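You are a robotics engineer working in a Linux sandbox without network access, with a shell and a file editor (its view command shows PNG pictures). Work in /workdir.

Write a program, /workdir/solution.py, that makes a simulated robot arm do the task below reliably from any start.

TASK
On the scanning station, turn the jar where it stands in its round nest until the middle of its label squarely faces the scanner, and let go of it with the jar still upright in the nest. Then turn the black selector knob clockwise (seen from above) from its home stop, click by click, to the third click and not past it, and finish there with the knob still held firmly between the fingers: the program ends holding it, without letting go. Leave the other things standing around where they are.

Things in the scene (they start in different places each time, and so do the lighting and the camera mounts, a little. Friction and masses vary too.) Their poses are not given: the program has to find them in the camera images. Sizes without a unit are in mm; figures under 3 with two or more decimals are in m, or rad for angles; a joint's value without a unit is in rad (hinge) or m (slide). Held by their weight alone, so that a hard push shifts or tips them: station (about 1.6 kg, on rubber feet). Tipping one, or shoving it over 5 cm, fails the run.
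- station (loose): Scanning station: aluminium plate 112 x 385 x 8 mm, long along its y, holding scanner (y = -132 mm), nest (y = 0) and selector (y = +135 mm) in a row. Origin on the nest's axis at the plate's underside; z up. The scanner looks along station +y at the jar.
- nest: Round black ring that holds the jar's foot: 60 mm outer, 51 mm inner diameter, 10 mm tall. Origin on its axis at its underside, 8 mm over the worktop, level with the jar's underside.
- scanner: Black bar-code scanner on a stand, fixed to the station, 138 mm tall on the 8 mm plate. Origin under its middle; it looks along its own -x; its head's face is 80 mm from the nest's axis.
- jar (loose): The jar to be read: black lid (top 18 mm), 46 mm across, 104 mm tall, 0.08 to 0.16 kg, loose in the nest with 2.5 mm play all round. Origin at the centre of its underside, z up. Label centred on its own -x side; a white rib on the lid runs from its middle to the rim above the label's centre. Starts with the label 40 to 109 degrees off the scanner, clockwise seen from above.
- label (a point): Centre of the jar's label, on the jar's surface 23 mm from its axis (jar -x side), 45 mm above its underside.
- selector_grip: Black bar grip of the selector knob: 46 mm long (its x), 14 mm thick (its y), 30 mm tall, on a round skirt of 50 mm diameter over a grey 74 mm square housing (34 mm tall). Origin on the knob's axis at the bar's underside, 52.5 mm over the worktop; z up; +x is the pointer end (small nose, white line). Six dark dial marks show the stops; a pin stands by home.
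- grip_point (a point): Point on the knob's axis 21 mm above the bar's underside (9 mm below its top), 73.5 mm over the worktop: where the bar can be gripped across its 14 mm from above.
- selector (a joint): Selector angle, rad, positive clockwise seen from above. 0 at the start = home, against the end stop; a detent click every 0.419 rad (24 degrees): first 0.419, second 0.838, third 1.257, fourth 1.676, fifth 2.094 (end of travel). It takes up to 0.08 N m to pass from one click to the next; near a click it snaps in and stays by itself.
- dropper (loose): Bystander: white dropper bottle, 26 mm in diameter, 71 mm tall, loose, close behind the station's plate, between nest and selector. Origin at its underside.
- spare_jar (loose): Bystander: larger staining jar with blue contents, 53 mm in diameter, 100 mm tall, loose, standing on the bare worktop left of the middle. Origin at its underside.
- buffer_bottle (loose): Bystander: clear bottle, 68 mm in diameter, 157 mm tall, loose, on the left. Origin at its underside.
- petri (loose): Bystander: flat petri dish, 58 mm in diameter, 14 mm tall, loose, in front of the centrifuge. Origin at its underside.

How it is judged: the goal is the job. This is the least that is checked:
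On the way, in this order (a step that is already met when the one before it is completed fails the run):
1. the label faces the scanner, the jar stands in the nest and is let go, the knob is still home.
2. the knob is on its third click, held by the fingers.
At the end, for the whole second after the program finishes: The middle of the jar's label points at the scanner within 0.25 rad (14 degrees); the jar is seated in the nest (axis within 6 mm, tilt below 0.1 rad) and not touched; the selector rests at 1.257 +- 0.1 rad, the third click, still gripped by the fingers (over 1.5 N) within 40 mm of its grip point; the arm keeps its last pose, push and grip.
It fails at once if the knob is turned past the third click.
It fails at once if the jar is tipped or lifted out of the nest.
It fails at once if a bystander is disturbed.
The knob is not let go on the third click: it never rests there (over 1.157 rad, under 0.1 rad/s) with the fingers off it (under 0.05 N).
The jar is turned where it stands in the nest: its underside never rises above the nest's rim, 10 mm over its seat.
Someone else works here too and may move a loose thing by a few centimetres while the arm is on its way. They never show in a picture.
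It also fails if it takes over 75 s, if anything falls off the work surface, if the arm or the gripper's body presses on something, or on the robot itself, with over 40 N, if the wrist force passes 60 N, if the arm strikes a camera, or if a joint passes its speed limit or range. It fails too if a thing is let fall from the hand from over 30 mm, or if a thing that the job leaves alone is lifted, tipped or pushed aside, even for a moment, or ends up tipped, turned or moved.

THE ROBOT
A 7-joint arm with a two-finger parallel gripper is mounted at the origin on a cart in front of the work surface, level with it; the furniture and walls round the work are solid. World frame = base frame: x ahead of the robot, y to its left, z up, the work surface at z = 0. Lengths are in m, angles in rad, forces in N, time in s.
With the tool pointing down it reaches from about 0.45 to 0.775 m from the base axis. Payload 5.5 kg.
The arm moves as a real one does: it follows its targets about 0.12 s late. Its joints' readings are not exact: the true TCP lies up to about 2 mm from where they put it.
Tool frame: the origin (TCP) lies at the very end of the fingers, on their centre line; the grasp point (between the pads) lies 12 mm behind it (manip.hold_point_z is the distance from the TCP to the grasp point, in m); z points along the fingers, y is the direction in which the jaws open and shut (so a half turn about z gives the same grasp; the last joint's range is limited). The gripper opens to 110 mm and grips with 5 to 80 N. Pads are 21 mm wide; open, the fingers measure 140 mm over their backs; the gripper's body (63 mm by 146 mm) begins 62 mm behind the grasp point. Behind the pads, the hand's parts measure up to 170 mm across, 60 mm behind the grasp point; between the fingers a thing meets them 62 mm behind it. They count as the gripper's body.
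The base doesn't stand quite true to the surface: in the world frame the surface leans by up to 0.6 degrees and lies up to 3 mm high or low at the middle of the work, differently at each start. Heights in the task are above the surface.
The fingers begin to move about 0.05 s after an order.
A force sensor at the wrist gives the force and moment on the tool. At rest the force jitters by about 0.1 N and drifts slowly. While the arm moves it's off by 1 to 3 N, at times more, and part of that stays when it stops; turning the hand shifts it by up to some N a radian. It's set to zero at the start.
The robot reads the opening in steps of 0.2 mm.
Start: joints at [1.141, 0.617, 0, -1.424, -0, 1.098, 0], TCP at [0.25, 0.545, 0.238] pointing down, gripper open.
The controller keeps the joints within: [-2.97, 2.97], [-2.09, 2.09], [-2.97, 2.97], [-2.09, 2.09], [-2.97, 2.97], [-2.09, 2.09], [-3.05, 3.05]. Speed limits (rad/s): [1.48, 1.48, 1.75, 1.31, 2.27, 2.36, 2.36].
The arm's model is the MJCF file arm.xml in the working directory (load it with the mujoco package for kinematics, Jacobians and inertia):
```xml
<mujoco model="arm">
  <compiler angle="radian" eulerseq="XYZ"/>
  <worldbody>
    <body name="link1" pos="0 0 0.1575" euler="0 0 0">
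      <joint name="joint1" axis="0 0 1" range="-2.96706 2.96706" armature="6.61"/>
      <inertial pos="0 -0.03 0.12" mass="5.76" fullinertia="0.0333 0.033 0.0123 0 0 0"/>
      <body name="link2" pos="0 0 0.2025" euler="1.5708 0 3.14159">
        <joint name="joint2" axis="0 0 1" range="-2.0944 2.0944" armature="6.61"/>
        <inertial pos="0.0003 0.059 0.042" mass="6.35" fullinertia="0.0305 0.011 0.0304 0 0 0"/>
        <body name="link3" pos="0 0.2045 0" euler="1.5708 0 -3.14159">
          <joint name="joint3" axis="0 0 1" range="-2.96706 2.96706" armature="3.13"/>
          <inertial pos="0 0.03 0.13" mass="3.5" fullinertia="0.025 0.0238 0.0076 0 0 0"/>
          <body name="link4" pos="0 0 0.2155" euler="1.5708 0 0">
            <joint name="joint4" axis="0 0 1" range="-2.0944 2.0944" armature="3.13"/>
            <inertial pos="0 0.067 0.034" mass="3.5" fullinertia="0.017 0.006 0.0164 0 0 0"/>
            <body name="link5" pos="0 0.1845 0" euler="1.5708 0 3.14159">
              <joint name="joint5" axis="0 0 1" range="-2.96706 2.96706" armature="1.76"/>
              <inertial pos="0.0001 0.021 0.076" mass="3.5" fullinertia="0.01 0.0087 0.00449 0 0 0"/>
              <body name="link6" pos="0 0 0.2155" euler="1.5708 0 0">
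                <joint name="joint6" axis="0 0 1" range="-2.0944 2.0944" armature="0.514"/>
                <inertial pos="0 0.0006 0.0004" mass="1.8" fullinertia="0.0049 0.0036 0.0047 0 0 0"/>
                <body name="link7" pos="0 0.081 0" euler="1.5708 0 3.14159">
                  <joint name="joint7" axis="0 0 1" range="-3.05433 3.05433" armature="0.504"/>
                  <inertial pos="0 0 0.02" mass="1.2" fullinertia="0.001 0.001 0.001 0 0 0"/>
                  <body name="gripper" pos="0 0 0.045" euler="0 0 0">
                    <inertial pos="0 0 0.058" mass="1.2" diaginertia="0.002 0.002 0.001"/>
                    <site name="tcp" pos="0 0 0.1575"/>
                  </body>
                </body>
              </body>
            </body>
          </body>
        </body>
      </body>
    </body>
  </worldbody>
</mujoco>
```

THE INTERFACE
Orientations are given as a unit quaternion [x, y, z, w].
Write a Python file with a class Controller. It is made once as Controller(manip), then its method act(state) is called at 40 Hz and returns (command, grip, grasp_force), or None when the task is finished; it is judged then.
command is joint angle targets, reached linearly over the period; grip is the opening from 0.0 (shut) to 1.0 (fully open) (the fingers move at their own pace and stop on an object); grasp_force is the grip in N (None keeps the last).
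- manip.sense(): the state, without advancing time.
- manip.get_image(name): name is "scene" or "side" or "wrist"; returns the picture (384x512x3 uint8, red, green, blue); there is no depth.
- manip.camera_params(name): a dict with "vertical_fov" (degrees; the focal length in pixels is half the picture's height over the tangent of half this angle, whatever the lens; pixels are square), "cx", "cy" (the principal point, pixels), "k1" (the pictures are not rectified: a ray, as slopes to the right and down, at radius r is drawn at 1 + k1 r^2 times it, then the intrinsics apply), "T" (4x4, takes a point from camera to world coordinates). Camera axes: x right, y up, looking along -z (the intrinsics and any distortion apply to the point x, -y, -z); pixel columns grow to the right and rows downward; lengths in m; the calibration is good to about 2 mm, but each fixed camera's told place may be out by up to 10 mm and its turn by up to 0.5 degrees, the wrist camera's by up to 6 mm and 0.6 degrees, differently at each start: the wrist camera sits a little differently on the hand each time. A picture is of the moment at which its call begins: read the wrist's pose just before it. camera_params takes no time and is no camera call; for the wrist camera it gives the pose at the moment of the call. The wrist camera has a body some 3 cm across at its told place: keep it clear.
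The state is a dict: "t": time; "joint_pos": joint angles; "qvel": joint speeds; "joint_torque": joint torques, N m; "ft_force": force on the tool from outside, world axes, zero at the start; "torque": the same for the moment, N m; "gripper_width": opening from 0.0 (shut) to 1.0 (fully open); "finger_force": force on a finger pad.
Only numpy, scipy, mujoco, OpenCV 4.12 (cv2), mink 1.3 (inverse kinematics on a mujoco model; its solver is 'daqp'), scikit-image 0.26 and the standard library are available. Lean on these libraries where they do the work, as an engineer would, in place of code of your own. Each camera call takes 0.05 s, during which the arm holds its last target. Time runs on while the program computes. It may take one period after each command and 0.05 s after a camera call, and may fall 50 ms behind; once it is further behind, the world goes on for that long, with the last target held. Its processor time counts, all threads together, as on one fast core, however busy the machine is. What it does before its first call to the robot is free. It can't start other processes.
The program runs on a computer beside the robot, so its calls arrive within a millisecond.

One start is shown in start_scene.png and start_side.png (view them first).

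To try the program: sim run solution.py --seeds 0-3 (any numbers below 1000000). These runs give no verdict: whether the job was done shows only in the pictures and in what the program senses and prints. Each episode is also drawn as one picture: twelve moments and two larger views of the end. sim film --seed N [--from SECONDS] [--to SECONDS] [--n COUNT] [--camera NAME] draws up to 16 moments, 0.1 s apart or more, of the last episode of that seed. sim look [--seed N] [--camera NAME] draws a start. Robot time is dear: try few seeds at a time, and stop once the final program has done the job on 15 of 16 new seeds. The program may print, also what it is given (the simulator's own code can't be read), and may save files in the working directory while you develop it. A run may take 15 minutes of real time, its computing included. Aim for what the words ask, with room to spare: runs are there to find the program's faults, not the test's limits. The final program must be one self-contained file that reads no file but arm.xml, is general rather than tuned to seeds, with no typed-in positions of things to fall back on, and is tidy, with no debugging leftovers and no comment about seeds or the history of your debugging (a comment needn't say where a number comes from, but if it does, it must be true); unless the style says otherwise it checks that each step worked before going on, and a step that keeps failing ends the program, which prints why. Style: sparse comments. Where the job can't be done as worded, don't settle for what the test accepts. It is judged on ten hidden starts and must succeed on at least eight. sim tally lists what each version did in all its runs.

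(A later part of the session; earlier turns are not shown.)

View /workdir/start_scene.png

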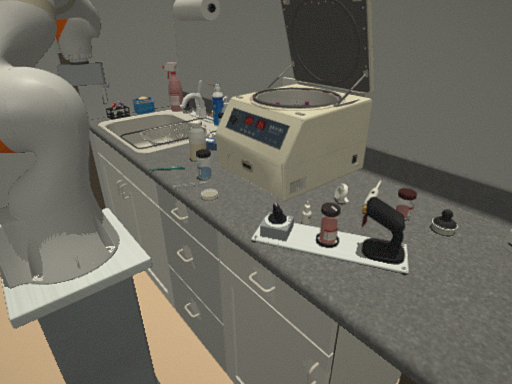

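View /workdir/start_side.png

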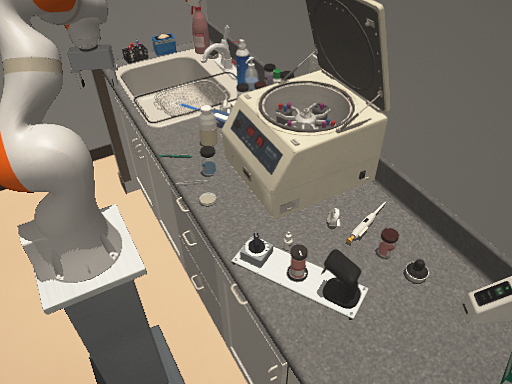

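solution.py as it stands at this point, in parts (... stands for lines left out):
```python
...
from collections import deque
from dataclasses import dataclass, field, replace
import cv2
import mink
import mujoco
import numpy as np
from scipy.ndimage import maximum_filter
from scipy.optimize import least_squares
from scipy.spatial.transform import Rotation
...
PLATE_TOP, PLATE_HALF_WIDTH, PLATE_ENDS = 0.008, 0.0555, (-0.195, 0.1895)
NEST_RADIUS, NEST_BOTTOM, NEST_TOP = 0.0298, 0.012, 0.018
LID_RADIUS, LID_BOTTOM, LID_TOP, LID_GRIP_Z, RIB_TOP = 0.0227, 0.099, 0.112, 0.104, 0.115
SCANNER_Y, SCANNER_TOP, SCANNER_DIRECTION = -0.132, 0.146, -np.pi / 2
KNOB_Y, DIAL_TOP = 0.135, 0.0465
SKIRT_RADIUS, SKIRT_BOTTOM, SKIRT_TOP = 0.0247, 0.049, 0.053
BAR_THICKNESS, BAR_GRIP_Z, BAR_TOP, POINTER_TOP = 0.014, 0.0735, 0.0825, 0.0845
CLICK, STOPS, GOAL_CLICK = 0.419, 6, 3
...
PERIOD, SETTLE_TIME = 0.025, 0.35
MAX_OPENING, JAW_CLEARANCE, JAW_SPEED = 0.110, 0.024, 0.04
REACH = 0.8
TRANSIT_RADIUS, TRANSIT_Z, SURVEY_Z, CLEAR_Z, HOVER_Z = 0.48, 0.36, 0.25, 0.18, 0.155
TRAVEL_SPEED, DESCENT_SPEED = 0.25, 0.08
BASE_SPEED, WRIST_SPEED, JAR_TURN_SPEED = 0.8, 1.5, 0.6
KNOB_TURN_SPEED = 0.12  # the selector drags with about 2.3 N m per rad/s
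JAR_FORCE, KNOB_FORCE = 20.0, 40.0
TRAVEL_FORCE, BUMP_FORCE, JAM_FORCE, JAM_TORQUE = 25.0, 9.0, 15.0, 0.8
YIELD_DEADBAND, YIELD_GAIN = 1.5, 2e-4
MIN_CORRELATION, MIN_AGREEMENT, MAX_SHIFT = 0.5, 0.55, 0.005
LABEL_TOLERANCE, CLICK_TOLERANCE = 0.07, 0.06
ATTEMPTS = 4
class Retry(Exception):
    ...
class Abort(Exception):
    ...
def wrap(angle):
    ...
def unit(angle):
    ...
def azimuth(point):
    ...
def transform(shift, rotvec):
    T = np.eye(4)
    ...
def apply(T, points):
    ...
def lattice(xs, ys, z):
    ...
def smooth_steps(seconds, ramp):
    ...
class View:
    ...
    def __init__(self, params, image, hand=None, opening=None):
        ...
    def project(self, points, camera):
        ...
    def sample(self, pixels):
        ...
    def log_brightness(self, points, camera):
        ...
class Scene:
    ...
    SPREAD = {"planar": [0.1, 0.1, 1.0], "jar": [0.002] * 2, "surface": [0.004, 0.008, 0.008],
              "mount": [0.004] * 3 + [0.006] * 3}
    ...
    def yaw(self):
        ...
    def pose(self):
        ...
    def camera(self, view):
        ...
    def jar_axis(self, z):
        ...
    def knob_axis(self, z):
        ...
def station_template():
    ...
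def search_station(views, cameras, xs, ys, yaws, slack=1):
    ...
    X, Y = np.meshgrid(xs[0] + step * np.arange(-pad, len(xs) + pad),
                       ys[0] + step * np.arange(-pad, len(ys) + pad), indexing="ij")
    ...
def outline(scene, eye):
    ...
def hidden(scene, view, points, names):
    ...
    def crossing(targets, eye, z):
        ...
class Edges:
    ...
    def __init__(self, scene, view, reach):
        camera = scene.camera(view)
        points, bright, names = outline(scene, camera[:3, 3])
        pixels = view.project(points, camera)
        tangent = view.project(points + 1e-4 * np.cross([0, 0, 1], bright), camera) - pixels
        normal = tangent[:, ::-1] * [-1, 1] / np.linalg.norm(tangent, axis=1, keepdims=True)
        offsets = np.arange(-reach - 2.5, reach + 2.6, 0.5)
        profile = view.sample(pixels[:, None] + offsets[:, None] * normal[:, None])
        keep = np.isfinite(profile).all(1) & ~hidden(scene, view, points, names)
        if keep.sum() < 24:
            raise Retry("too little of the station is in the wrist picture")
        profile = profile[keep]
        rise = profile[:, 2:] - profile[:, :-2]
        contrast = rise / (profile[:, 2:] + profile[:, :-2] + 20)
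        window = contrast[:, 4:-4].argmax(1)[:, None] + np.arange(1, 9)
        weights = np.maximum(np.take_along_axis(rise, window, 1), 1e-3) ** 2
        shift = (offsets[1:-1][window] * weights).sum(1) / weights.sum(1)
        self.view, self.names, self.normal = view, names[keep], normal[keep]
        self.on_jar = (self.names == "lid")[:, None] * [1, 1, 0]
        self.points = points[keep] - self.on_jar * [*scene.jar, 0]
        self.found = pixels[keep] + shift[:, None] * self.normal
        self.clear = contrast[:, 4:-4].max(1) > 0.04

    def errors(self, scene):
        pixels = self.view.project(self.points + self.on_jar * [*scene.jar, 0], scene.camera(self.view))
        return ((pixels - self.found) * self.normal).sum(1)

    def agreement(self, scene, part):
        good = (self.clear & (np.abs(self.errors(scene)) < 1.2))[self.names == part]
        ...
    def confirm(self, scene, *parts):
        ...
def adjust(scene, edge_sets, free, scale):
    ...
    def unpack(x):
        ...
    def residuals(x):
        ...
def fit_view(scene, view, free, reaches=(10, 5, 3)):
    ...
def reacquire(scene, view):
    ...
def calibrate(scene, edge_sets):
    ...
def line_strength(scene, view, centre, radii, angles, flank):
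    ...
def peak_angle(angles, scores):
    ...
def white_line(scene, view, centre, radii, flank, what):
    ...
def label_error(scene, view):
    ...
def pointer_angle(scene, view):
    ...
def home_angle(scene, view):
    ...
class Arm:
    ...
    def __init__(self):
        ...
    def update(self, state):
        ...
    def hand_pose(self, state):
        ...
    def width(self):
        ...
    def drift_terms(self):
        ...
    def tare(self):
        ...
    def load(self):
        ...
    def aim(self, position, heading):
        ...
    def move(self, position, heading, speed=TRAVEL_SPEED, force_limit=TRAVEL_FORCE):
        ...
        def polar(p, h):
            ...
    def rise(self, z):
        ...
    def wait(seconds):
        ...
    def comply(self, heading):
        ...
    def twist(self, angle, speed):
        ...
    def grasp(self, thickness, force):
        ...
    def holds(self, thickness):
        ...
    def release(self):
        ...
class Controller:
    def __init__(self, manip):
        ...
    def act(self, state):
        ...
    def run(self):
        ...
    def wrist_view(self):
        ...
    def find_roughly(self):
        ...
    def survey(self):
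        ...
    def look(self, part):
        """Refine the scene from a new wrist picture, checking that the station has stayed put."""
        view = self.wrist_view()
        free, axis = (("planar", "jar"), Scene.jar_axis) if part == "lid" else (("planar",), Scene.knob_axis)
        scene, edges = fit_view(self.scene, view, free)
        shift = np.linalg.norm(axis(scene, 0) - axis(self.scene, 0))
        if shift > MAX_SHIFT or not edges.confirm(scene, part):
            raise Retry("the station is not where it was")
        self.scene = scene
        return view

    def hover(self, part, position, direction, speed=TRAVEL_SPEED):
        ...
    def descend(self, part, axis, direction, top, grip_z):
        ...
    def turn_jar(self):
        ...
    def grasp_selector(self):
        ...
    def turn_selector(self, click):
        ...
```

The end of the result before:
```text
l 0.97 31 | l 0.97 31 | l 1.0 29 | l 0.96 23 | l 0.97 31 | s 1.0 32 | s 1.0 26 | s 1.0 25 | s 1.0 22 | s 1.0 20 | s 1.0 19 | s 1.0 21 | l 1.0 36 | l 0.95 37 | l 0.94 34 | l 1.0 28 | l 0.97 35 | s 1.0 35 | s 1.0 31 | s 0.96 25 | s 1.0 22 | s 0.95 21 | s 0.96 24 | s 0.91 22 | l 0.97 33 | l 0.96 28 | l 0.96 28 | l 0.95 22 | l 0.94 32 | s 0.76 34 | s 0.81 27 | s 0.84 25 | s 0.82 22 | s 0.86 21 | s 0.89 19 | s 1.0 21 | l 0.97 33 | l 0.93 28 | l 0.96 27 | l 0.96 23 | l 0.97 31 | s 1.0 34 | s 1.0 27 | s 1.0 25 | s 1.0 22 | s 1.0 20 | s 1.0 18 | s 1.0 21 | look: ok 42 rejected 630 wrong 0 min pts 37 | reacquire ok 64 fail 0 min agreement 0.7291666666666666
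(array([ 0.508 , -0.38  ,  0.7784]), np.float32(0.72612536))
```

```bash
cd /workdir; python - <<'E'
s=open('solution.py').read()
old=s[s.index("        profile = profile[keep]\n"):s.index("    def errors(self")]
new='''        profile, self.names, self.normal = profile[keep], names[keep], normal[keep]
        rise = profile[:, 2:] - profile[:, :-2]
        contrast = (rise / (profile[:, 2:] + profile[:, :-2] + 20))[:, 4:-4]
        # Where the plate overhangs the worktop, the floor behind it may be the brighter.
        flip = (self.names == "plate") & (-contrast.min(1) > 2 * contrast.max(1))
        rise[flip] *= -1
        contrast[flip] *= -1
        window = contrast.argmax(1)[:, None] + np.arange(1, 8)
        weights = np.maximum(np.take_along_axis(rise, window, 1), 1e-3) ** 2
        shift = (offsets[1:-1][window] * weights).sum(1) / weights.sum(1)
        self.view = view
        self.on_jar = (self.names == "lid")[:, None] * [1, 1, 0]
        self.points = points[keep] - self.on_jar * [*scene.jar, 0]
        self.found = pixels[keep] + shift[:, None] * self.normal
        self.clear = contrast.max(1) > 0.04

'''
s=s.replace(old,new);open('solution.py','w').write(s)
E
OMP_NUM_THREADS=1 OPENBLAS_NUM_THREADS=1 python t6.py
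cat solution.py devtail.py > exp.py; cat >> exp.py <<'E'
_D=Controller
class Controller(_D):
    todo=['lid','skirt']
    def hover(s,part,position,direction,speed=TRAVEL_SPEED):
        if s.todo and part==s.todo[0]:
            s.todo.pop(0);d=np.array([-.022,.02,0]);position=position+d;s.scene=replace(s.scene,planar=s.scene.planar+d+[0,0,.08]);s.say('INJECT')
        return (yield from super().hover(part,position,direction,speed))
E
sim run exp.py --seeds 6
```

```text
l 0.97 31 | l 0.97 31 | l 1.0 29 | l 0.96 23 | l 0.97 31 | s 1.0 32 | s 1.0 26 | s 1.0 25 | s 1.0 22 | s 1.0 20 | s 1.0 19 | s 1.0 21 | l 1.0 36 | l 0.97 37 | l 0.94 34 | l 1.0 28 | l 0.97 35 | s 1.0 35 | s 1.0 31 | s 0.96 25 | s 1.0 22 | s 1.0 21 | s 0.92 24 | s 0.86 22 | l 1.0 33 | l 0.93 28 | l 0.93 28 | l 0.95 22 | l 0.97 32 | s 0.97 34 | s 1.0 27 | s 1.0 25 | s 1.0 22 | s 1.0 21 | s 0.95 19 | s 1.0 21 | l 0.97 33 | l 0.93 28 | l 0.93 27 | l 0.96 23 | l 0.97 31 | s 1.0 34 | s 1.0 27 | s 1.0 25 | s 1.0 22 | s 1.0 20 | s 1.0 18 | s 1.0 21 | look: ok 41 rejected 631 wrong 0 min pts 37 | reacquire ok 64 fail 0 min agreement 0.7708333333333334
(array([ 0.508 , -0.38  ,  0.7784]), np.float32(0.72612536))
seed 6: ran (71.35 s, 0.92 s of it while the program computed)
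  peaks (forces smoothed over 0.04 s; joint_speed as a share of its limit): {'wrist_N': 1.97, 'joint_speed': 0.63}
  printed:
      0.0 rough [ 0.515 -0.408  0.538]
     14.2 survey [ 506.6 -422.8  548.8] [0.2 0.9] [1.6 4.9 6.9] [-3.4  0.1 -1.6  2.8 -3.7 -0.1]
     14.2 lid z182 [ 507.1 -422.4] hand [ 0.5 -0.3] yaw 0.550 ag 0.97 0.98 ang 1.529 home None
     14.2 INJECT
    Backing away: the station is not where it was
     16.8 rough [ 0.515 -0.408  0.538]
     25.9 survey [ 506.6 -422.7  549.1] [0.2 0.9] [1.6 5.3 7.3] [-3.5  0.1 -1.6  2.7 -3.9  0.2]
     25.9 lid z182 [ 507.1 -422.3] hand [ 0.5 -0.4] yaw 0.550 ag 0.97 0.98 ang 1.529 home None
     27.8 lid z157 [ 507.  -422.3] hand [ 0.4 -0.3] yaw 0.550 ag 0.97 1.00 ang 1.532 home None
     29.2 lid z129 [ 507.  -422.4] hand [ 0.2 -0.1] yaw 0.551 ag 0.96 1.00 ang 1.538 home None
     30.9 lid z93 [ 507.  -422.5] hand [-0.   0.2] yaw 0.551 ag 0.95 1.00 ang 1.551 home None
     37.5 lid z157 [ 507.4 -422.8] hand [-0.4  0.5] yaw 0.549 ag 1.00 0.98 ang 0.013 home None
    The label faces the scanner within 0.013 rad
     37.5 INJECT
    Backing away: the station is not where it was
     40.4 rough [ 0.515 -0.408  0.538]
     48.7 survey [ 506.6 -422.8  549.1] [0.5 0.3] [1.6 3.5 7. ] [-3.5  0.2 -1.6  2.6 -4.2  0.4]
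     48.7 lid z182 [ 507.6 -422.7] hand [ 0.5 -0.3] yaw 0.549 ag 0.97 0.98 ang -0.002 home None
    The label faces the scanner within 0.002 rad
     51.1 skirt z158 [ 436.8 -307.7] hand [ 0.5 -0.5] yaw 0.550 ag 1.00 0.90 ang 0.627 home None
     52.7 skirt z130 [ 436.8 -307.8] hand [ 0.4 -0.1] yaw 0.549 ag 1.00 0.86 ang 0.622 home None
     54.2 skirt z100 [ 436.8 -307.9] hand [ 0.2 -0. ] yaw 0.549 ag 1.00 0.82 ang 0.621 home 0.629
     56.0 skirt z64 [ 436.8 -307.8] hand [-0. -0.] yaw 0.549 ag 0.95 0.88 ang 0.614 home 0.629
     61.4 skirt z64 [ 436.8 -307.7] hand [-0.  -0.1] yaw 0.550 ag 0.95 0.94 ang 0.193 home 0.629
     65.7 skirt z64 [ 436.8 -307.8] hand [-0.  -0.1] yaw 0.549 ag 1.00 0.94 ang -0.223 home 0.629
     70.0 skirt z64 [ 436.8 -307.9] hand [ 0.  -0.1] yaw 0.549 ag 1.00 0.94 ang -0.643 home 0.629
    Done: holding the selector on click 3, pointer at 1.272 rad
    held: max |F| [1.1 1.4 2.2] max Tz 0.357 free max F 2.5 final grip [1.38000e-02 3.99611e+01]
    rec/1799215520_1662.pkl
seed 6 drawn, picture: /workdir/pics/film_18_6.png
1 run
```

```bash
cd /workdir; awk 'length>104{print FILENAME": "FNR": "length}' solution.py; python -m pyflakes solution.py 2>&1 | head; sed -n 1,500p solution.py
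```

```text
solution.py: 580: 109
"""Turn the jar's label to the scanner, then turn the selector to its third click and hold it.

The fixed cameras find the station roughly. Wrist pictures from three sides then give the
station's pose and the wrist camera's mounting together, by fitting the station's edges.
The station is looked at again on each stage of the way down to a grasp.

A "heading" is the world direction from the hand's axis to the wrist camera.
"""
from collections import deque
from dataclasses import dataclass, field, replace

import cv2
import mink
import mujoco
import numpy as np
from scipy.ndimage import maximum_filter
from scipy.optimize import least_squares
from scipy.spatial.transform import Rotation

# The station in its own frame (m, rad); outlines are as they show in the wrist pictures.
PLATE_TOP, PLATE_HALF_WIDTH, PLATE_ENDS = 0.008, 0.0555, (-0.195, 0.1895)
NEST_RADIUS, NEST_BOTTOM, NEST_TOP = 0.0298, 0.012, 0.018
LID_RADIUS, LID_BOTTOM, LID_TOP, LID_GRIP_Z, RIB_TOP = 0.0227, 0.099, 0.112, 0.104, 0.115
SCANNER_Y, SCANNER_TOP, SCANNER_DIRECTION = -0.132, 0.146, -np.pi / 2
KNOB_Y, DIAL_TOP = 0.135, 0.0465
SKIRT_RADIUS, SKIRT_BOTTOM, SKIRT_TOP = 0.0247, 0.049, 0.053
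BAR_THICKNESS, BAR_GRIP_Z, BAR_TOP, POINTER_TOP = 0.014, 0.0735, 0.0825, 0.0845
CLICK, STOPS, GOAL_CLICK = 0.419, 6, 3

# The robot (m, rad, s, N); speeds are peak speeds.
PERIOD, SETTLE_TIME = 0.025, 0.35
MAX_OPENING, JAW_CLEARANCE, JAW_SPEED = 0.110, 0.024, 0.04
REACH = 0.8
TRANSIT_RADIUS, TRANSIT_Z, SURVEY_Z, CLEAR_Z, HOVER_Z = 0.48, 0.36, 0.25, 0.18, 0.155
TRAVEL_SPEED, DESCENT_SPEED = 0.25, 0.08
BASE_SPEED, WRIST_SPEED, JAR_TURN_SPEED = 0.8, 1.5, 0.6
KNOB_TURN_SPEED = 0.12  # the selector drags with about 2.3 N m per rad/s
JAR_FORCE, KNOB_FORCE = 20.0, 40.0
TRAVEL_FORCE, BUMP_FORCE, JAM_FORCE, JAM_TORQUE = 25.0, 9.0, 15.0, 0.8
YIELD_DEADBAND, YIELD_GAIN = 1.5, 2e-4

MIN_CORRELATION, MIN_AGREEMENT, MAX_SHIFT = 0.5, 0.55, 0.005
LABEL_TOLERANCE, CLICK_TOLERANCE = 0.07, 0.06
ATTEMPTS = 4


class Retry(Exception):
    """A step did not work, and may be tried again."""


class Abort(Exception):
    """The job cannot safely go on."""


def wrap(angle):
    return (angle + np.pi) % (2 * np.pi) - np.pi


def unit(angle):
    return np.stack([np.cos(angle), np.sin(angle), np.zeros_like(angle)], -1)


def azimuth(point):
    return np.arctan2(point[1], point[0])


def transform(shift, rotvec):
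    T = np.eye(4)
    T[:3, :3] = Rotation.from_rotvec(rotvec).as_matrix()
    T[:3, 3] = shift
    return T


def apply(T, points):
    return points @ T[:3, :3].T + T[:3, 3]


def lattice(xs, ys, z):
    return np.array([(x, y, z) for x in xs for y in ys], float)


def smooth_steps(seconds, ramp):
    """Progress to 1, one value a period: `seconds` at full speed, eased in and out over `ramp`."""
    speeds = np.convolve(np.ones(int(seconds / PERIOD) + 1), np.hanning(int(ramp / PERIOD) + 2)[1:-1])
    return np.cumsum(speeds) / speeds.sum()


class View:
    """A picture with its camera; for the wrist camera, also the hand's pose and opening."""

    def __init__(self, params, image, hand=None, opening=None):
        self.gray = image.astype(np.float32).mean(2)
        self.pose = np.array(params["T"])
        self.focal = image.shape[0] / 2 / np.tan(np.radians(params["vertical_fov"]) / 2)
        self.centre = np.array([params["cx"], params["cy"]])
        self.k1 = params["k1"]
        self.hand, self.opening = hand, opening

    def project(self, points, camera):
        local = apply(np.linalg.inv(camera), points)
        slope = local[..., :2] * [1, -1] / np.maximum(-local[..., 2:], 1e-6)
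        r2 = np.minimum((slope**2).sum(-1, keepdims=True), 1.5)
        return self.centre + self.focal * slope * (1 + self.k1 * r2)

    def sample(self, pixels):
        """Brightness at an array of pixels, NaN outside the picture."""
        grid = np.clip(pixels, -9, 9999).astype(np.float32).reshape(-1, pixels.shape[-2], 2)
        values = cv2.remap(self.gray, grid, None, cv2.INTER_LINEAR, borderValue=np.nan)
        return values.reshape(pixels.shape[:-1])

    def log_brightness(self, points, camera):
        return np.log(self.sample(self.project(points, camera)) + 8)


@dataclass
class Scene:
    """The station's pose, the jar's offset in its nest, and the wrist camera's mounting error."""

    planar: np.ndarray  # x, y, yaw
    jar: np.ndarray = field(default_factory=lambda: np.zeros(2))
    surface: np.ndarray = field(default_factory=lambda: np.zeros(3))  # height, two tilts
    mount: np.ndarray = field(default_factory=lambda: np.zeros(6))  # shift, rotation vector

    SPREAD = {"planar": [0.1, 0.1, 1.0], "jar": [0.002] * 2, "surface": [0.004, 0.008, 0.008],
              "mount": [0.004] * 3 + [0.006] * 3}

    @property
    def yaw(self):
        return self.planar[2]

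    @property
    def pose(self):
        tilt = transform([*self.planar[:2], self.surface[0]], [*self.surface[1:], 0])
        return tilt @ transform([0, 0, 0], [0, 0, self.yaw])

    def camera(self, view):
        """The wrist camera's corrected pose in the station's frame."""
        return np.linalg.inv(self.pose) @ view.pose @ transform(self.mount[:3], self.mount[3:])

    def jar_axis(self, z):
        return apply(self.pose, np.array([*self.jar, z]))

    def knob_axis(self, z):
        return apply(self.pose, np.array([0, KNOB_Y, z]))


def station_template():
    """Points on and round the station with their brightness: plate 1, worktop 0, black parts -1."""
    along = np.arange(-0.18, 0.171, 0.025)
    parts = [
        (lattice([-0.047, 0.047], along, PLATE_TOP), 1),
        (lattice([-0.025, 0, 0.025], [-0.05, 0.05, 0.075], PLATE_TOP), 1),
        (lattice([-0.070, 0.070], along, PLATE_TOP), 0),
        (lattice([-0.04, 0, 0.04], [-0.215], PLATE_TOP), 0),
        (lattice([-0.011, 0, 0.011], [-0.011, 0, 0.011], LID_GRIP_Z), -1),
        (lattice([-0.013, 0, 0.013], KNOB_Y + np.array([-0.013, 0, 0.013]), SKIRT_TOP), -1),
        (lattice([-0.018, 0.018], SCANNER_Y + np.array([-0.015, 0.005, 0.025]), 0.115), -1),
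        (lattice([-0.022, 0.022], SCANNER_Y + np.array([-0.025, 0, 0.025]), NEST_TOP), -1),
    ]
    values = np.concatenate([np.full(len(p), v, float) for p, v in parts])
    values -= values.mean()
    return np.vstack([p for p, _ in parts]), values / np.linalg.norm(values)


def search_station(views, cameras, xs, ys, yaws, slack=1):
    """Best (x, y, yaw) on a grid and its correlation; the views may disagree by `slack` cells."""
    points, values = station_template()
    step = xs[1] - xs[0]
    pad = int(np.linalg.norm(points[:, :2], axis=1).max() / step) + 1
    X, Y = np.meshgrid(xs[0] + step * np.arange(-pad, len(xs) + pad),
                       ys[0] + step * np.arange(-pad, len(ys) + pad), indexing="ij")
    scores = np.zeros((len(yaws), len(xs), len(ys)), np.float32)
    for view, camera in zip(views, cameras):
        layers = {}
        for z in np.unique(points[:, 2]):
            layer = view.log_brightness(np.stack([X, Y, np.full_like(X, z)], -1), camera)
            layer = np.nan_to_num(layer - np.log(np.median(view.gray) + 8)).astype(np.float32)
            layers[z] = cv2.blur(layer, (2, 2))
        for k, yaw in enumerate(yaws):
            cells = np.rint(apply(transform([0, 0, 0], [0, 0, yaw]), points)[:, :2] / step)
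            stack = np.array([layers[z][i:i + len(xs), j:j + len(ys)]
                              for (i, j), z in zip(cells.astype(int) + pad, points[:, 2])])
            spread = np.einsum("pij,pij->ij", stack, stack) - stack.sum(0) ** 2 / len(points)
            match = np.tensordot(values.astype(np.float32), stack, 1) / np.sqrt(np.abs(spread) + 3)
            scores[k] += (maximum_filter(match, slack) + match / 10) / (1.1 * len(views))
    k, i, j = np.unravel_index(scores.argmax(), scores.shape)
    return np.array([xs[i], ys[j], yaws[k]]), scores[k, i, j]


def outline(scene, eye):
    """The edges seen from `eye`: points, directions from dark to bright, and part names."""
    parts = []
    along, across = np.arange(-0.185, 0.176, 0.012), np.arange(-0.042, 0.043, 0.012)
    for side, end in zip((-1, 1), PLATE_ENDS):
        parts.append((lattice([side * PLATE_HALF_WIDTH], along, PLATE_TOP), [-side, 0, 0], "plate"))
        parts.append((lattice(across, [end], PLATE_TOP), [0, -side, 0], "plate"))
    out = unit(np.linspace(0, 2 * np.pi, 48, endpoint=False))
    for name, centre, radius, bottom, top in (
            ("nest", [0, 0, 0], NEST_RADIUS, NEST_BOTTOM, NEST_TOP),
            ("lid", [*scene.jar, 0], LID_RADIUS, LID_BOTTOM, LID_TOP),
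            ("skirt", [0, KNOB_Y, 0], SKIRT_RADIUS, SKIRT_BOTTOM, SKIRT_TOP)):
        rim = centre + radius * out
        rim[:, 2] = np.where(((eye - rim) * out).sum(1) > 0, bottom, top)
        parts.append((rim, out, name))
    return (np.vstack([p for p, _, _ in parts]),
            np.vstack([np.broadcast_to(n, p.shape) for p, n, _ in parts]),
            np.concatenate([[name] * len(p) for p, _, name in parts]))


def hidden(scene, view, points, names):
    """Which points lie behind the jar, the scanner, the selector or the hand."""
    def crossing(targets, eye, z):
        return eye + (targets - eye) * (z - eye[2]) / (targets[:, 2:] - eye[2])

    eye = scene.camera(view)[:3, 3]
    mask = np.zeros(len(points), bool)
    for centre, radius, heights, exempt in (
            (scene.jar, 0.026, (0.03, 0.05, 0.07, 0.09, LID_TOP), "lid"),
            ((0, SCANNER_Y), 0.052, (0.03, 0.08, 0.11, SCANNER_TOP), "lid"),
            ((0, KNOB_Y), 0.045, (DIAL_TOP,), "skirt")):
        for z in heights:
            near = np.linalg.norm(crossing(points, eye, z)[:, :2] - centre, axis=1) < radius
            mask |= near & (names != exempt) & (points[:, 2] < z)
    to_hand = np.linalg.inv(view.hand) @ scene.pose
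    targets, eye = apply(to_hand, points), apply(to_hand, eye)
    for z in np.arange(0, -0.07, -0.012):
        x, y, _ = np.abs(crossing(targets, eye, z)).T
        mask |= (targets[:, 2] > z) & (x < 0.016) & (np.abs(y - view.opening / 2 - 0.009) < 0.014)
    return mask | (crossing(targets, eye, -0.074)[:, 0] > -0.033)


class Edges:
    """The picture's edges found within `reach` pixels of where the scene puts them."""

    def __init__(self, scene, view, reach):
        camera = scene.camera(view)
        points, bright, names = outline(scene, camera[:3, 3])
        pixels = view.project(points, camera)
        tangent = view.project(points + 1e-4 * np.cross([0, 0, 1], bright), camera) - pixels
        normal = tangent[:, ::-1] * [-1, 1] / np.linalg.norm(tangent, axis=1, keepdims=True)
        offsets = np.arange(-reach - 2.5, reach + 2.6, 0.5)
        profile = view.sample(pixels[:, None] + offsets[:, None] * normal[:, None])
        keep = np.isfinite(profile).all(1) & ~hidden(scene, view, points, names)
        if keep.sum() < 24:
            raise Retry("too little of the station is in the wrist picture")
        profile, self.names, self.normal = profile[keep], names[keep], normal[keep]
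        rise = profile[:, 2:] - profile[:, :-2]
        contrast = (rise / (profile[:, 2:] + profile[:, :-2] + 20))[:, 4:-4]
        # Where the plate overhangs the worktop, the floor behind it may be the brighter.
        flip = (self.names == "plate") & (-contrast.min(1) > 2 * contrast.max(1))
        rise[flip] *= -1
        contrast[flip] *= -1
        window = contrast.argmax(1)[:, None] + np.arange(1, 8)
        weights = np.maximum(np.take_along_axis(rise, window, 1), 1e-3) ** 2
        shift = (offsets[1:-1][window] * weights).sum(1) / weights.sum(1)
        self.view = view
        self.on_jar = (self.names == "lid")[:, None] * [1, 1, 0]
        self.points = points[keep] - self.on_jar * [*scene.jar, 0]
        self.found = pixels[keep] + shift[:, None] * self.normal
        self.clear = contrast.max(1) > 0.04

    def errors(self, scene):
        pixels = self.view.project(self.points + self.on_jar * [*scene.jar, 0], scene.camera(self.view))
        return ((pixels - self.found) * self.normal).sum(1)

    def agreement(self, scene, part):
        good = (self.clear & (np.abs(self.errors(scene)) < 1.2))[self.names == part]
        return good.sum() / max(len(good), 12)

    def confirm(self, scene, *parts):
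        """Whether the edges of the plate, and of each named part, lie where the scene says."""
        return all(self.agreement(scene, part) > MIN_AGREEMENT for part in ("plate", *parts))


def adjust(scene, edge_sets, free, scale):
    """Robust least-squares fit of the scene's fields named in `free`."""
    spread = np.concatenate([Scene.SPREAD[name] for name in free])
    splits = np.cumsum([len(Scene.SPREAD[name]) for name in free])[:-1]
    start = np.concatenate([getattr(scene, name) for name in free])
    prior = np.concatenate([getattr(scene, name) * (name == "planar") for name in free])

    def unpack(x):
        return replace(scene, **dict(zip(free, np.split(x, splits))))

    def residuals(x):
        errors = np.concatenate([e.errors(unpack(x))[e.clear] for e in edge_sets]) / scale
        return np.r_[np.sign(errors) * np.sqrt(np.log1p(errors**2)), (x - prior) / spread]

    return unpack(least_squares(residuals, start, x_scale=spread, ftol=1e-3, max_nfev=12).x)


def fit_view(scene, view, free, reaches=(10, 5, 3)):
    for reach in reaches:
        edges = Edges(scene, view, reach)
        scene = adjust(scene, [edges], free, reach / 5)
    return scene, edges


def reacquire(scene, view):
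    """Search a wrist picture for the station within some centimetres of where it was."""
    x, y, yaw = scene.planar
    span = np.arange(-0.07, 0.071, 0.0025)
    planar, _ = search_station([view], [scene.pose @ scene.camera(view)], x + span, y + span,
                               yaw + np.arange(-0.36, 0.361, 0.03))
    return replace(scene, planar=planar)


def calibrate(scene, edge_sets):
    """Fit the station and the camera's mounting to pictures taken from several sides."""
    free = tuple(Scene.SPREAD)
    scene = adjust(scene, edge_sets, free, 6.0)
    for reach in (5, 3):
        edge_sets = [Edges(scene, e.view, reach) for e in edge_sets]
        scene = adjust(scene, edge_sets, free, reach / 5)
    plausible = np.all(np.abs(scene.mount) < 3 * np.array(Scene.SPREAD["mount"]))
    if not (plausible and all(e.confirm(scene, "lid") for e in edge_sets)):
        raise Retry("the wrist pictures disagree about where the station is")
    return scene


def line_strength(scene, view, centre, radii, angles, flank):
    """How much brighter than each of its two flanks a radial line is, for each angle."""
    along, across = unit(angles)[:, None], unit(angles + np.pi / 2)[:, None]
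    camera = scene.camera(view)
    middle, left, right = (
        view.log_brightness(centre + radii[:, None] * along + side * across, camera)
        for side in (0, flank, -flank))
    return np.nan_to_num(middle - left), np.nan_to_num(middle - right)


def peak_angle(angles, scores):
    top = scores.argmax()
    offsets = wrap(angles - angles[top])
    weights = np.maximum(scores - 0.7 * scores[top], 0) * (np.abs(offsets) < 0.25)
    return angles[top] + (offsets * weights).sum() / max(weights.sum(), 1e-9)


def white_line(scene, view, centre, radii, flank, what):
    """Direction, in the station's frame, of a white radial line on a black top."""
    angles = np.arange(-np.pi, np.pi, 0.01)
    scores = np.minimum(*line_strength(scene, view, np.array(centre), radii, angles, flank)).mean(1)
    if scores.max() < 0.25:
        raise Retry(f"cannot see {what}")
    return peak_angle(angles, scores)


def label_error(scene, view):
    """The counter-clockwise turn that would bring the label to face the scanner."""
    rib = white_line(scene, view, [*scene.jar, RIB_TOP], np.linspace(0.008, 0.020, 13),
                     0.0035, "the rib on the jar's lid")
    return wrap(SCANNER_DIRECTION - rib)


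def pointer_angle(scene, view):
    return white_line(scene, view, [0, KNOB_Y, POINTER_TOP], np.linspace(0.010, 0.021, 12),
                      0.0025, "the selector's pointer")


def home_angle(scene, view):
    """Direction of the dial's first mark, by laying a comb over the marks near the pointer."""
    angles = pointer_angle(scene, view) + np.arange(-0.15, 0.15, 0.004)
    scores = np.zeros(len(angles))
    for stop in range(STOPS):
        flanks = line_strength(scene, view, np.array([0, KNOB_Y, DIAL_TOP]),
                               np.linspace(0.029, 0.033, 5), angles - stop * CLICK, 0.002)
        scores += np.maximum(-np.maximum(*flanks).mean(1), 0) / STOPS
    if scores.max() < 0.15:
        raise Retry("cannot see the selector's dial marks")
    return peak_angle(angles, scores)


class Arm:
    """Motions with the hand pointing down. Each is a generator that yields once a period."""

    def __init__(self):
        model = mujoco.MjModel.from_xml_path("arm.xml")
        self.command, self.measured = mink.Configuration(model), mink.Configuration(model)
        self.reach_task = mink.FrameTask("tcp", "site", 1.0, 1.0)
        self.elbow_task = mink.PostureTask(model, [0, 0, 0.1, 0, 0, 0, 0])
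        self.elbow_task.set_target(np.zeros(model.nq))
        self.opening, self.grip_force = MAX_OPENING, JAR_FORCE
        self.state = self.position = self.heading = None
        self.wrenches = deque(maxlen=6)
        self.free_readings = []
        self.drift, self.zero = np.zeros((3, 6)), np.zeros(6)

    def update(self, state):
        self.state = state
        self.wrenches.append(np.r_[state["ft_force"], state["torque"]])
        if self.position is None:
            self.command.update(state["joint_pos"])
            hand = self.hand_pose(state)
            self.position, self.heading = hand[:3, 3], azimuth(-hand[:3, 0])

    def hand_pose(self, state):
        self.measured.update(state["joint_pos"])
        return self.measured.get_transform_frame_to_world("tcp", "site").as_matrix()

    @property
    def width(self):
        return self.state["gripper_width"] * MAX_OPENING

    def drift_terms(self):
        return np.array([1, np.cos(self.heading), np.sin(self.heading)])

    def tare(self):
        """Zero the wrist sensor in free air, and learn how its zero changes with the heading."""
        reading = np.mean(self.wrenches, 0)
        self.free_readings.append((self.drift_terms(), reading))
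        A, b = map(np.array, zip(*self.free_readings))
        self.drift = np.linalg.solve(A.T @ A + 0.01 * np.eye(3), A.T @ b)
        self.zero = reading - self.drift_terms() @ self.drift

    def load(self):
        """The outside force and moment on the hand."""
        return np.mean(self.wrenches, 0) - self.zero - self.drift_terms() @ self.drift

    def aim(self, position, heading):
        x, z = -unit(heading), np.array([0, 0, -1.0])
        rotation = mink.SO3.from_matrix(np.column_stack([x, np.cross(z, x), z]))
        self.reach_task.set_target(mink.SE3.from_rotation_and_translation(rotation, position))
        for _ in range(2):
            step = mink.solve_ik(self.command, [self.reach_task, self.elbow_task], 1.0, "daqp", 1e-8)
            self.command.integrate_inplace(step, 1.0)
        if np.linalg.norm(self.reach_task.compute_error(self.command)) > 0.005:
            raise Abort("the arm cannot reach the pose it needs")
        self.position, self.heading = position, heading

    def move(self, position, heading, speed=TRAVEL_SPEED, force_limit=TRAVEL_FORCE):
        """Move along an arc round the base, then come to rest."""
        def polar(p, h):
            return np.array([np.hypot(p[0], p[1]), azimuth(p), p[2], h])

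        start = polar(self.position, self.heading)
        change = polar(position, azimuth(position) + wrap(heading - azimuth(position))) - start
        seconds = max(np.hypot(change[0], change[2]) / speed, abs(change[1]) / BASE_SPEED,
                      abs(change[1] - change[3]) / WRIST_SPEED)
        for share in smooth_steps(seconds, np.clip(2 * seconds, 0.4, 1.0)):
            radius, bearing, z, h = start + share * change
            self.aim(radius * unit(bearing) + [0, 0, z], h)
            yield
            if np.linalg.norm(self.load()[:3]) > force_limit:
                raise Retry("the hand bumped into something")
        yield from self.wait(SETTLE_TIME)

    def rise(self, z):
        if self.position[2] < z:
            yield from self.move(np.r_[self.position[:2], z], self.heading, force_limit=np.inf)

    @staticmethod
    def wait(seconds):
        for _ in range(round(seconds / PERIOD)):
            yield

    def comply(self, heading):
        """One period with a thing in hand, giving way to the force it puts on the hand."""
        load = self.load()
        if np.linalg.norm(load[:3]) > JAM_FORCE or abs(load[5]) > JAM_TORQUE:
            raise Retry("the thing in the hand is jammed")
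        excess = load[:3] - np.clip(load[:3], -YIELD_DEADBAND, YIELD_DEADBAND)
        self.aim(self.position + YIELD_GAIN * PERIOD * excess, heading)
        yield

    def twist(self, angle, speed):
        """Turn the held thing counter-clockwise by `angle`, then come to rest."""
        start = self.heading
        for share in smooth_steps(abs(angle) / speed, 0.4):
            yield from self.comply(start + share * angle)
        for _ in self.wait(SETTLE_TIME):
            yield from self.comply(self.heading)

    def grasp(self, thickness, force):
        self.grip_force = force
        for opening in np.arange(self.width, thickness - 0.004, -JAW_SPEED * PERIOD):
            self.opening = opening
            yield from self.comply(self.heading)
        self.opening = 0.0
        for _ in self.wait(0.5):
            yield from self.comply(self.heading)
        if not self.holds(thickness):
            raise Retry(f"the grasp failed: fingers {self.width * 1000:.1f} mm apart")

    def holds(self, thickness):
        return abs(self.width - thickness) < 0.003 and self.state["finger_force"] > self.grip_force / 3

    def release(self):
        """Open the fingers gently, if they are closing or closed on something."""
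        if self.opening < self.width - 0.002:
            start = self.width
            for opening in np.arange(start, start + JAW_CLEARANCE, JAW_SPEED * PERIOD):
                self.opening = opening
                yield
            yield from self.wait(0.25)
            if self.width < start + JAW_CLEARANCE / 2:
                raise Abort("the fingers do not open")


class Controller:
    def __init__(self, manip):
        self.manip = manip
```

```bash
cd /workdir; python - <<'E'
s=open('solution.py').read()
s=s.replace('''        free, axis = (("planar", "jar"), Scene.jar_axis) if part == "lid" else (("planar",), Scene.knob_axis)
''','''        if part == "lid":
            free, axis = ("planar", "jar"), Scene.jar_axis
        else:
            free, axis = ("planar",), Scene.knob_axis
''')
s=s.replace('''            start = self.width
            for opening in np.arange(start, start + JAW_CLEARANCE, JAW_SPEED * PERIOD):''','''            goal = min(self.width + JAW_CLEARANCE, MAX_OPENING)
            for opening in np.arange(self.width, goal, JAW_SPEED * PERIOD):''').replace("if self.width < start + JAW_CLEARANCE / 2:","if self.width < goal - JAW_CLEARANCE / 2:")
s=s.replace('''def fit_view(scene, view, free, reaches=(10, 5, 3)):
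    for reach in reaches:''','''def fit_view(scene, view, free):
    for reach in (10, 5, 3):''')
open('solution.py','w').write(s)
E
sim run solution.py --seeds 100-107
```

```text
seed 100: ran (46.08 s, 0.25 s of it while the program computed)
  peaks (forces smoothed over 0.04 s; joint_speed as a share of its limit): {'wrist_N': 1.84, 'joint_speed': 0.63}
  printed:
    The label faces the scanner within 0.001 rad
    Done: holding the selector on click 3, pointer at 1.259 rad
seed 101: ran (47.81 s, 0.33 s of it while the program computed)
  peaks (forces smoothed over 0.04 s; joint_speed as a share of its limit): {'wrist_N': 2.07, 'joint_speed': 0.63}
  printed:
    The label faces the scanner within 0.006 rad
    Done: holding the selector on click 3, pointer at 1.261 rad
seed 102: ran (48.15 s, 0.4 s of it while the program computed)
  peaks (forces smoothed over 0.04 s; joint_speed as a share of its limit): {'wrist_N': 1.83, 'joint_speed': 0.63}
  printed:
    The label faces the scanner within 0.008 rad
    Done: holding the selector on click 3, pointer at 1.269 rad
seed 103: ran (47.28 s, 0.38 s of it while the program computed)
  peaks (forces smoothed over 0.04 s; joint_speed as a share of its limit): {'wrist_N': 1.81, 'joint_speed': 0.63}
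  printed:
    The label faces the scanner within 0.001 rad
    Done: holding the selector on click 3, pointer at 1.269 rad
seed 104: ran (47.53 s, 0.31 s of it while the program computed)
  peaks (forces smoothed over 0.04 s; joint_speed as a share of its limit): {'wrist_N': 2.27, 'joint_speed': 0.63}
  printed:
    The label faces the scanner within 0.015 rad
    Done: holding the selector on click 3, pointer at 1.272 rad
seed 105: ran (47.16 s, 0.38 s of it while the program computed)
  peaks (forces smoothed over 0.04 s; joint_speed as a share of its limit): {'wrist_N': 1.81, 'joint_speed': 0.63}
  printed:
    The label faces the scanner within 0.001 rad
    Done: holding the selector on click 3, pointer at 1.255 rad
seed 106: ran (47.67 s, 0.34 s of it while the program computed)
  peaks (forces smoothed over 0.04 s; joint_speed as a share of its limit): {'wrist_N': 2.54, 'joint_speed': 0.63}
  printed:
    The label faces the scanner within 0.020 rad
    Done: holding the selector on click 3, pointer at 1.280 rad
seed 107: ran (46.1 s, 0.38 s of it while the program computed)
  peaks (forces smoothed over 0.04 s; joint_speed as a share of its limit): {'wrist_N': 1.8, 'joint_speed': 0.63}
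  printed:
    The label faces the scanner within 0.011 rad
    Done: holding the selector on click 3, pointer at 1.260 rad
seed 100 drawn, picture: /workdir/pics/film_26_100.png
seed 101 drawn, picture: /workdir/pics/film_26_101.png
seed 102 drawn, picture: /workdir/pics/film_26_102.png
seed 103 drawn, picture: /workdir/pics/film_26_103.png
seed 104 drawn, picture: /workdir/pics/film_26_104.png
seed 105 drawn, picture: /workdir/pics/film_26_105.png
seed 106 drawn, picture: /workdir/pics/film_26_106.png
seed 107 drawn, picture: /workdir/pics/film_26_107.png
8 run
```

```bash
cd /workdir; cat > ends.py <<'E'
import cv2,numpy as np,glob,sys
I=[cv2.imread(sorted(glob.glob(f'pics/film_*_{s}.png'))[-1]) for s in range(int(sys.argv[1]),int(sys.argv[1])+8)]
T=[np.hstack([cv2.resize(i[675:,:600],(400,300)),cv2.resize(i[880:1080,840:1106],(400,300),interpolation=cv2.INTER_CUBIC)]) for i in I]
cv2.imwrite('m.png',np.vstack([np.hstack(T[2*k:2*k+2]) for k in range(4)]))
E
python ends.py 100
```

View /workdir/m.png

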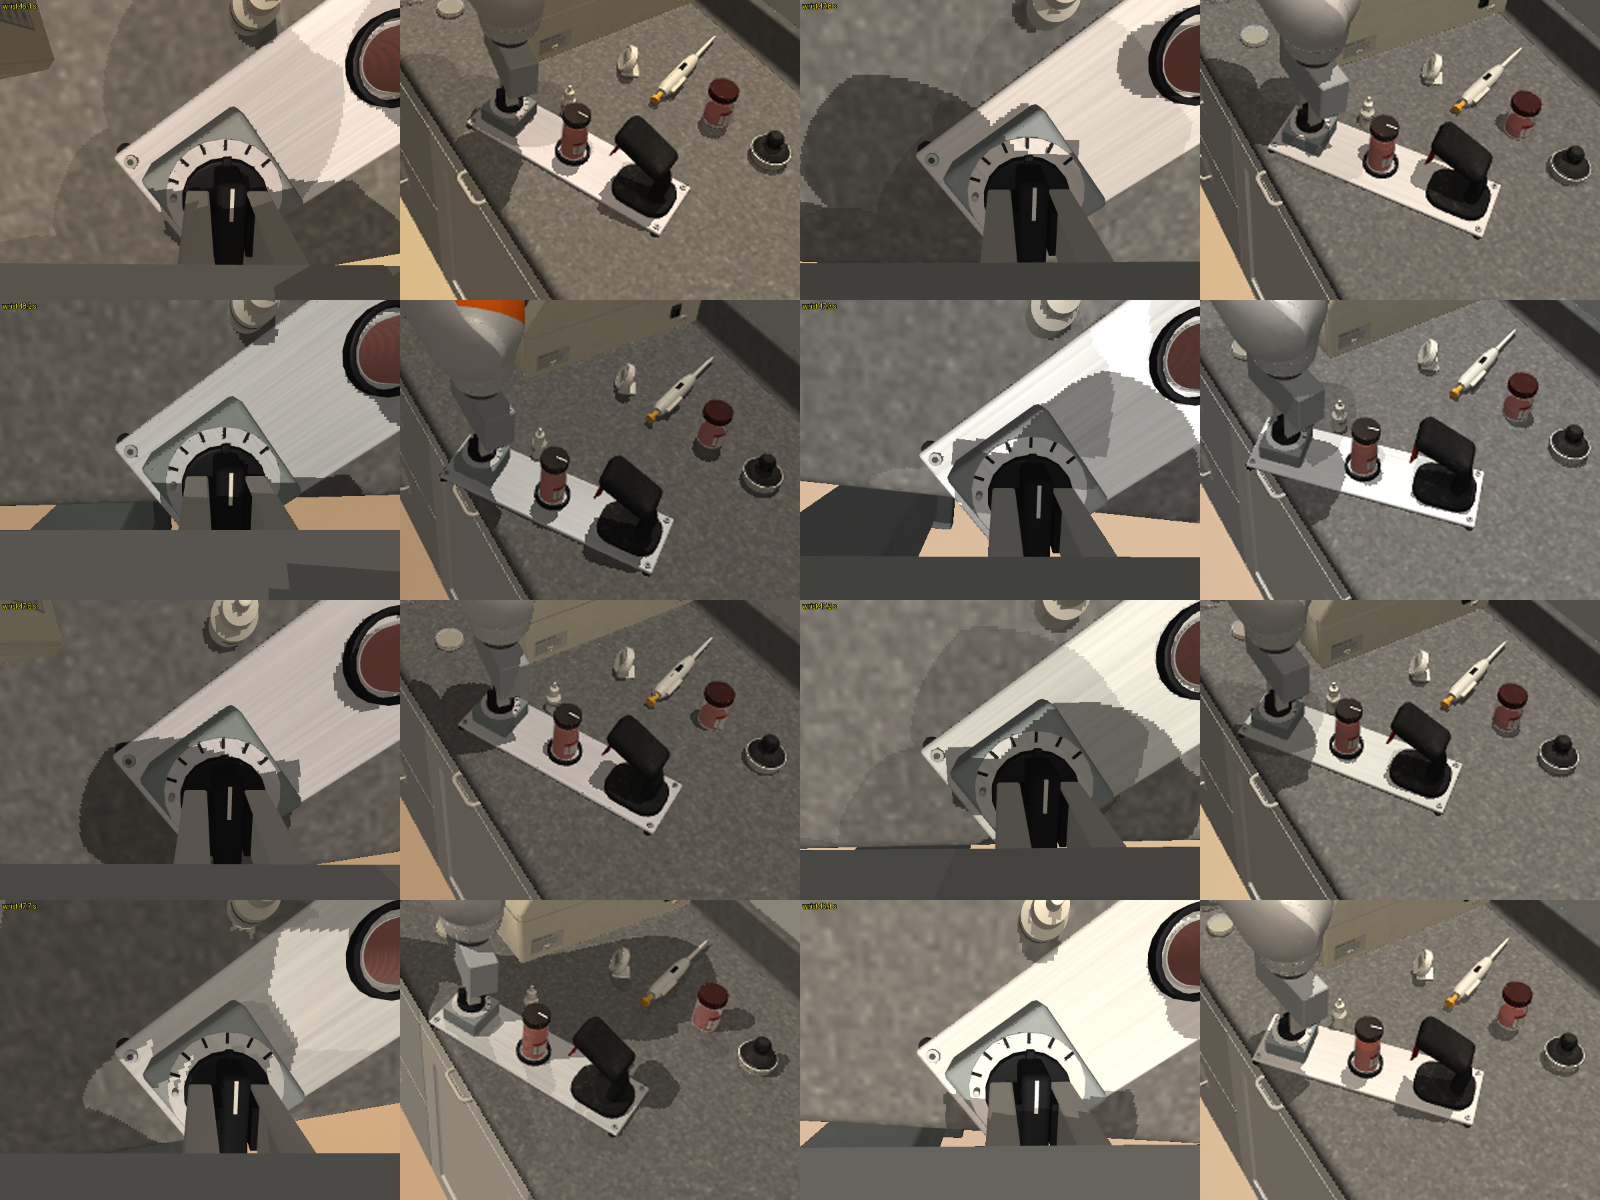

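```bash
cd /workdir; sim run solution.py --seeds 108-115 | grep -v drawn; python ends.py 108; sim tally
```

View /workdir/m.png

```text
seed 108: ran (46.24 s, 0.37 s of it while the program computed)
  peaks (forces smoothed over 0.04 s; joint_speed as a share of its limit): {'wrist_N': 1.81, 'joint_speed': 0.63}
  printed:
    The label faces the scanner within 0.006 rad
    Done: holding the selector on click 3, pointer at 1.261 rad
seed 109: ran (47.38 s, 0.46 s of it while the program computed)
  peaks (forces smoothed over 0.04 s; joint_speed as a share of its limit): {'wrist_N': 1.97, 'joint_speed': 0.63}
  printed:
    The label faces the scanner within 0.008 rad
    Done: holding the selector on click 3, pointer at 1.271 rad
seed 110: ran (46.88 s, 0.38 s of it while the program computed)
  peaks (forces smoothed over 0.04 s; joint_speed as a share of its limit): {'wrist_N': 2.76, 'joint_speed': 0.63}
  printed:
    The label faces the scanner within 0.010 rad
    Done: holding the selector on click 3, pointer at 1.267 rad
seed 111: ran (46.38 s, 0.43 s of it while the program computed)
  peaks (forces smoothed over 0.04 s; joint_speed as a share of its limit): {'wrist_N': 2.26, 'joint_speed': 0.63}
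  printed:
    The label faces the scanner within 0.004 rad
    Done: holding the selector on click 3, pointer at 1.277 rad
seed 112: ran (48.77 s, 0.39 s of it while the program computed)
  peaks (forces smoothed over 0.04 s; joint_speed as a share of its limit): {'wrist_N': 1.97, 'joint_speed': 0.63}
  printed:
    The label faces the scanner within 0.019 rad
    Done: holding the selector on click 3, pointer at 1.254 rad
seed 113: ran (48.46 s, 0.36 s of it while the program computed)
  peaks (forces smoothed over 0.04 s; joint_speed as a share of its limit): {'wrist_N': 1.8, 'joint_speed': 0.63}
  printed:
    The label faces the scanner within 0.001 rad
    Done: holding the selector on click 3, pointer at 1.265 rad
seed 114: ran (47.5 s, 0.4 s of it while the program computed)
  peaks (forces smoothed over 0.04 s; joint_speed as a share of its limit): {'wrist_N': 1.79, 'joint_speed': 0.63}
  printed:
    The label faces the scanner within 0.005 rad
    Done: holding the selector on click 3, pointer at 1.259 rad
seed 115: ran (47.76 s, 0.38 s of it while the program computed)
  peaks (forces smoothed over 0.04 s; joint_speed as a share of its limit): {'wrist_N': 1.82, 'joint_speed': 0.63}
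  printed:
    The label faces the scanner within 0.010 rad
    Done: holding the selector on click 3, pointer at 1.260 rad
8 run
version 1, probe.py: 1 runs, on seeds 1; peak wrist force 0 N, highest fall 0 mm, largest shift of a thing to be left alone 0 mm
version 2, survey.py: 1 runs, on seeds 1; peak wrist force 1 N, highest fall 0 mm, largest shift of a thing to be left alone 0 mm
version 3, probe.py: 8 runs, on seeds 2-9; peak wrist force 0 N, highest fall 0 mm, largest shift of a thing to be left alone 0 mm
version 4, dev.py: 1 runs, on seeds 1; peak wrist force 0 N, highest fall 0 mm, largest shift of a thing to be left alone 0 mm
version 5, dev.py: 1 runs, on seeds 1; peak wrist force 2 N, highest fall 0 mm, largest shift of a thing to be left alone 0 mm
version 6, exp.py: 1 runs, on seeds 1; peak wrist force 2 N, highest fall 0 mm, largest shift of a thing to be left alone 0 mm
version 7, dev.py: 4 runs, on seeds 2-5; peak wrist force 2 N, highest fall 0 mm, largest shift of a thing to be left alone 0 mm
version 8, exp.py: 1 runs, on seeds 6; peak wrist force 2 N, highest fall 0 mm, largest shift of a thing to be left alone 0 mm
version 9, solution.py as it stands: 16 runs, on seeds 100-115; peak wrist force 3 N, highest fall 0 mm, largest shift of a thing to be left alone 0 mm
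```

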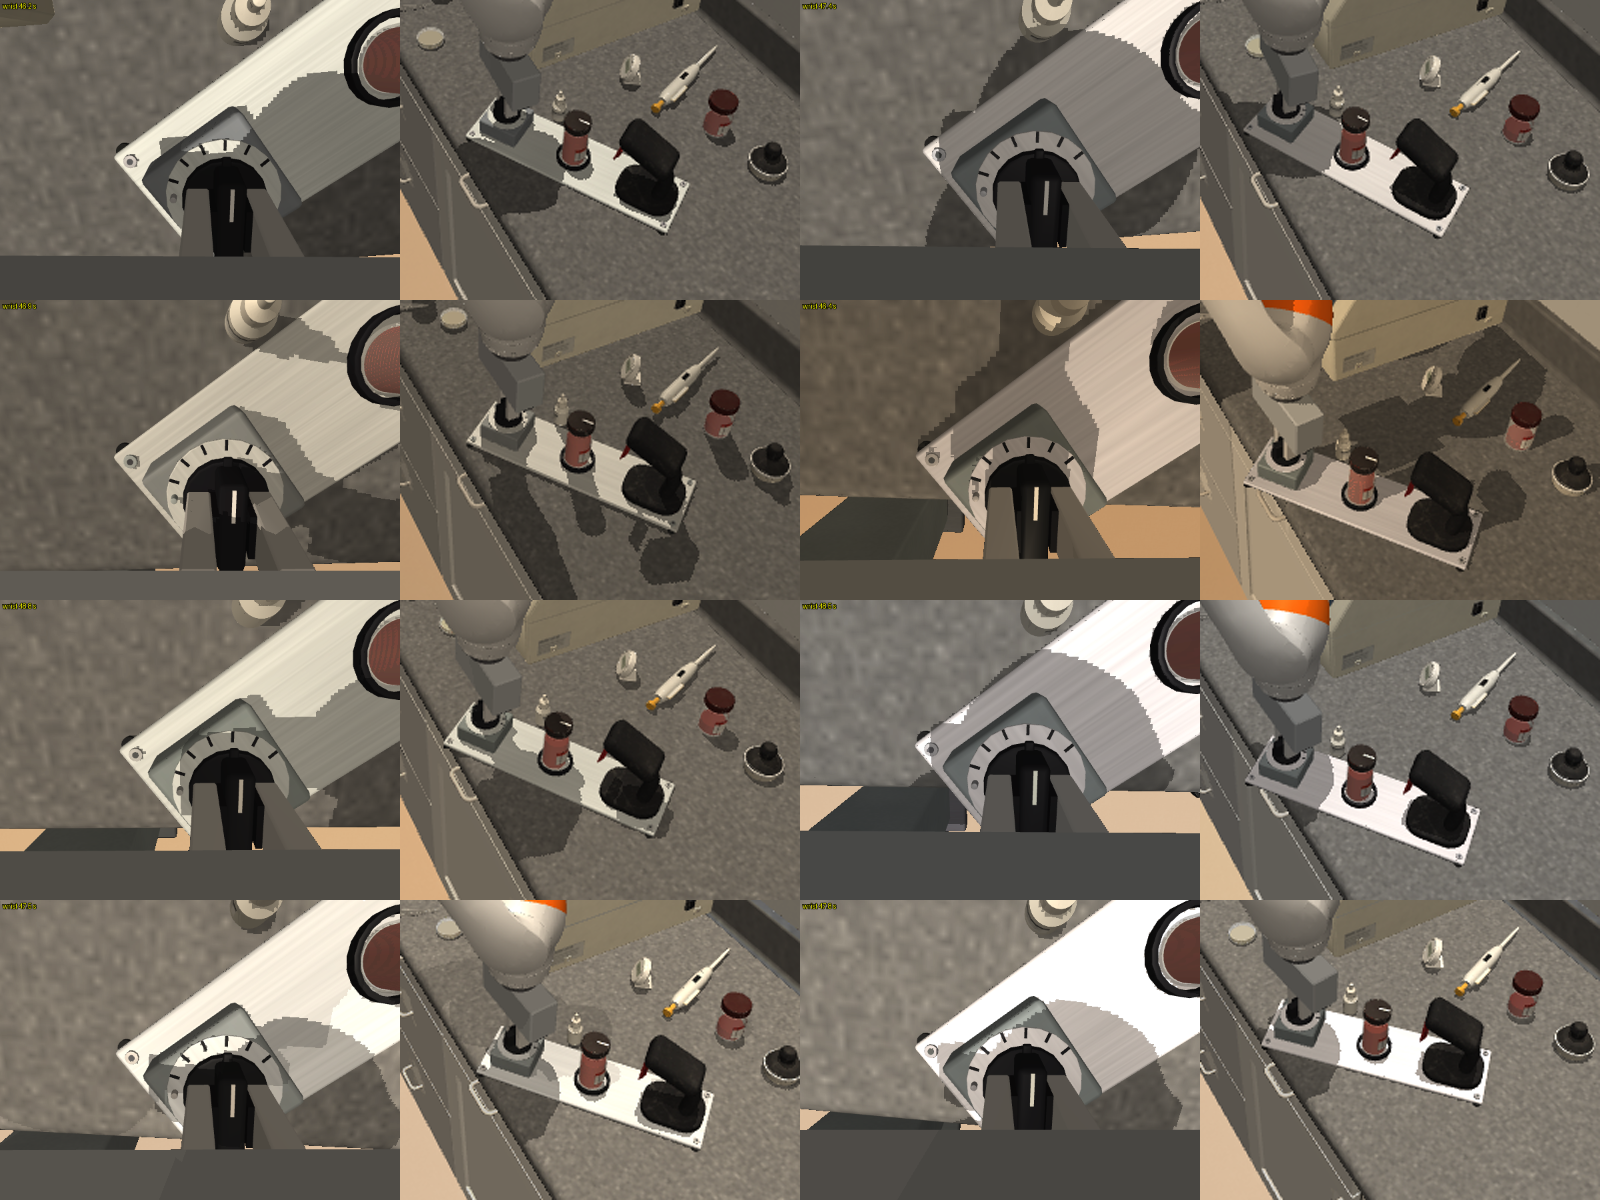

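```bash
cd /workdir; rm -rf data fixed rec __pycache__ t[1-6].py vis.py geo.py probe.py survey.py dev.py devtail.py exp.py show.py ends.py m.png; ls; sim tally | tail -1
```

```text
arm.xml
pics
solution.py
start_scene.png
start_side.png
version 9, solution.py as it stands: 16 runs, on seeds 100-115; peak wrist force 3 N, highest fall 0 mm, largest shift of a thing to be left alone 0 mm
```

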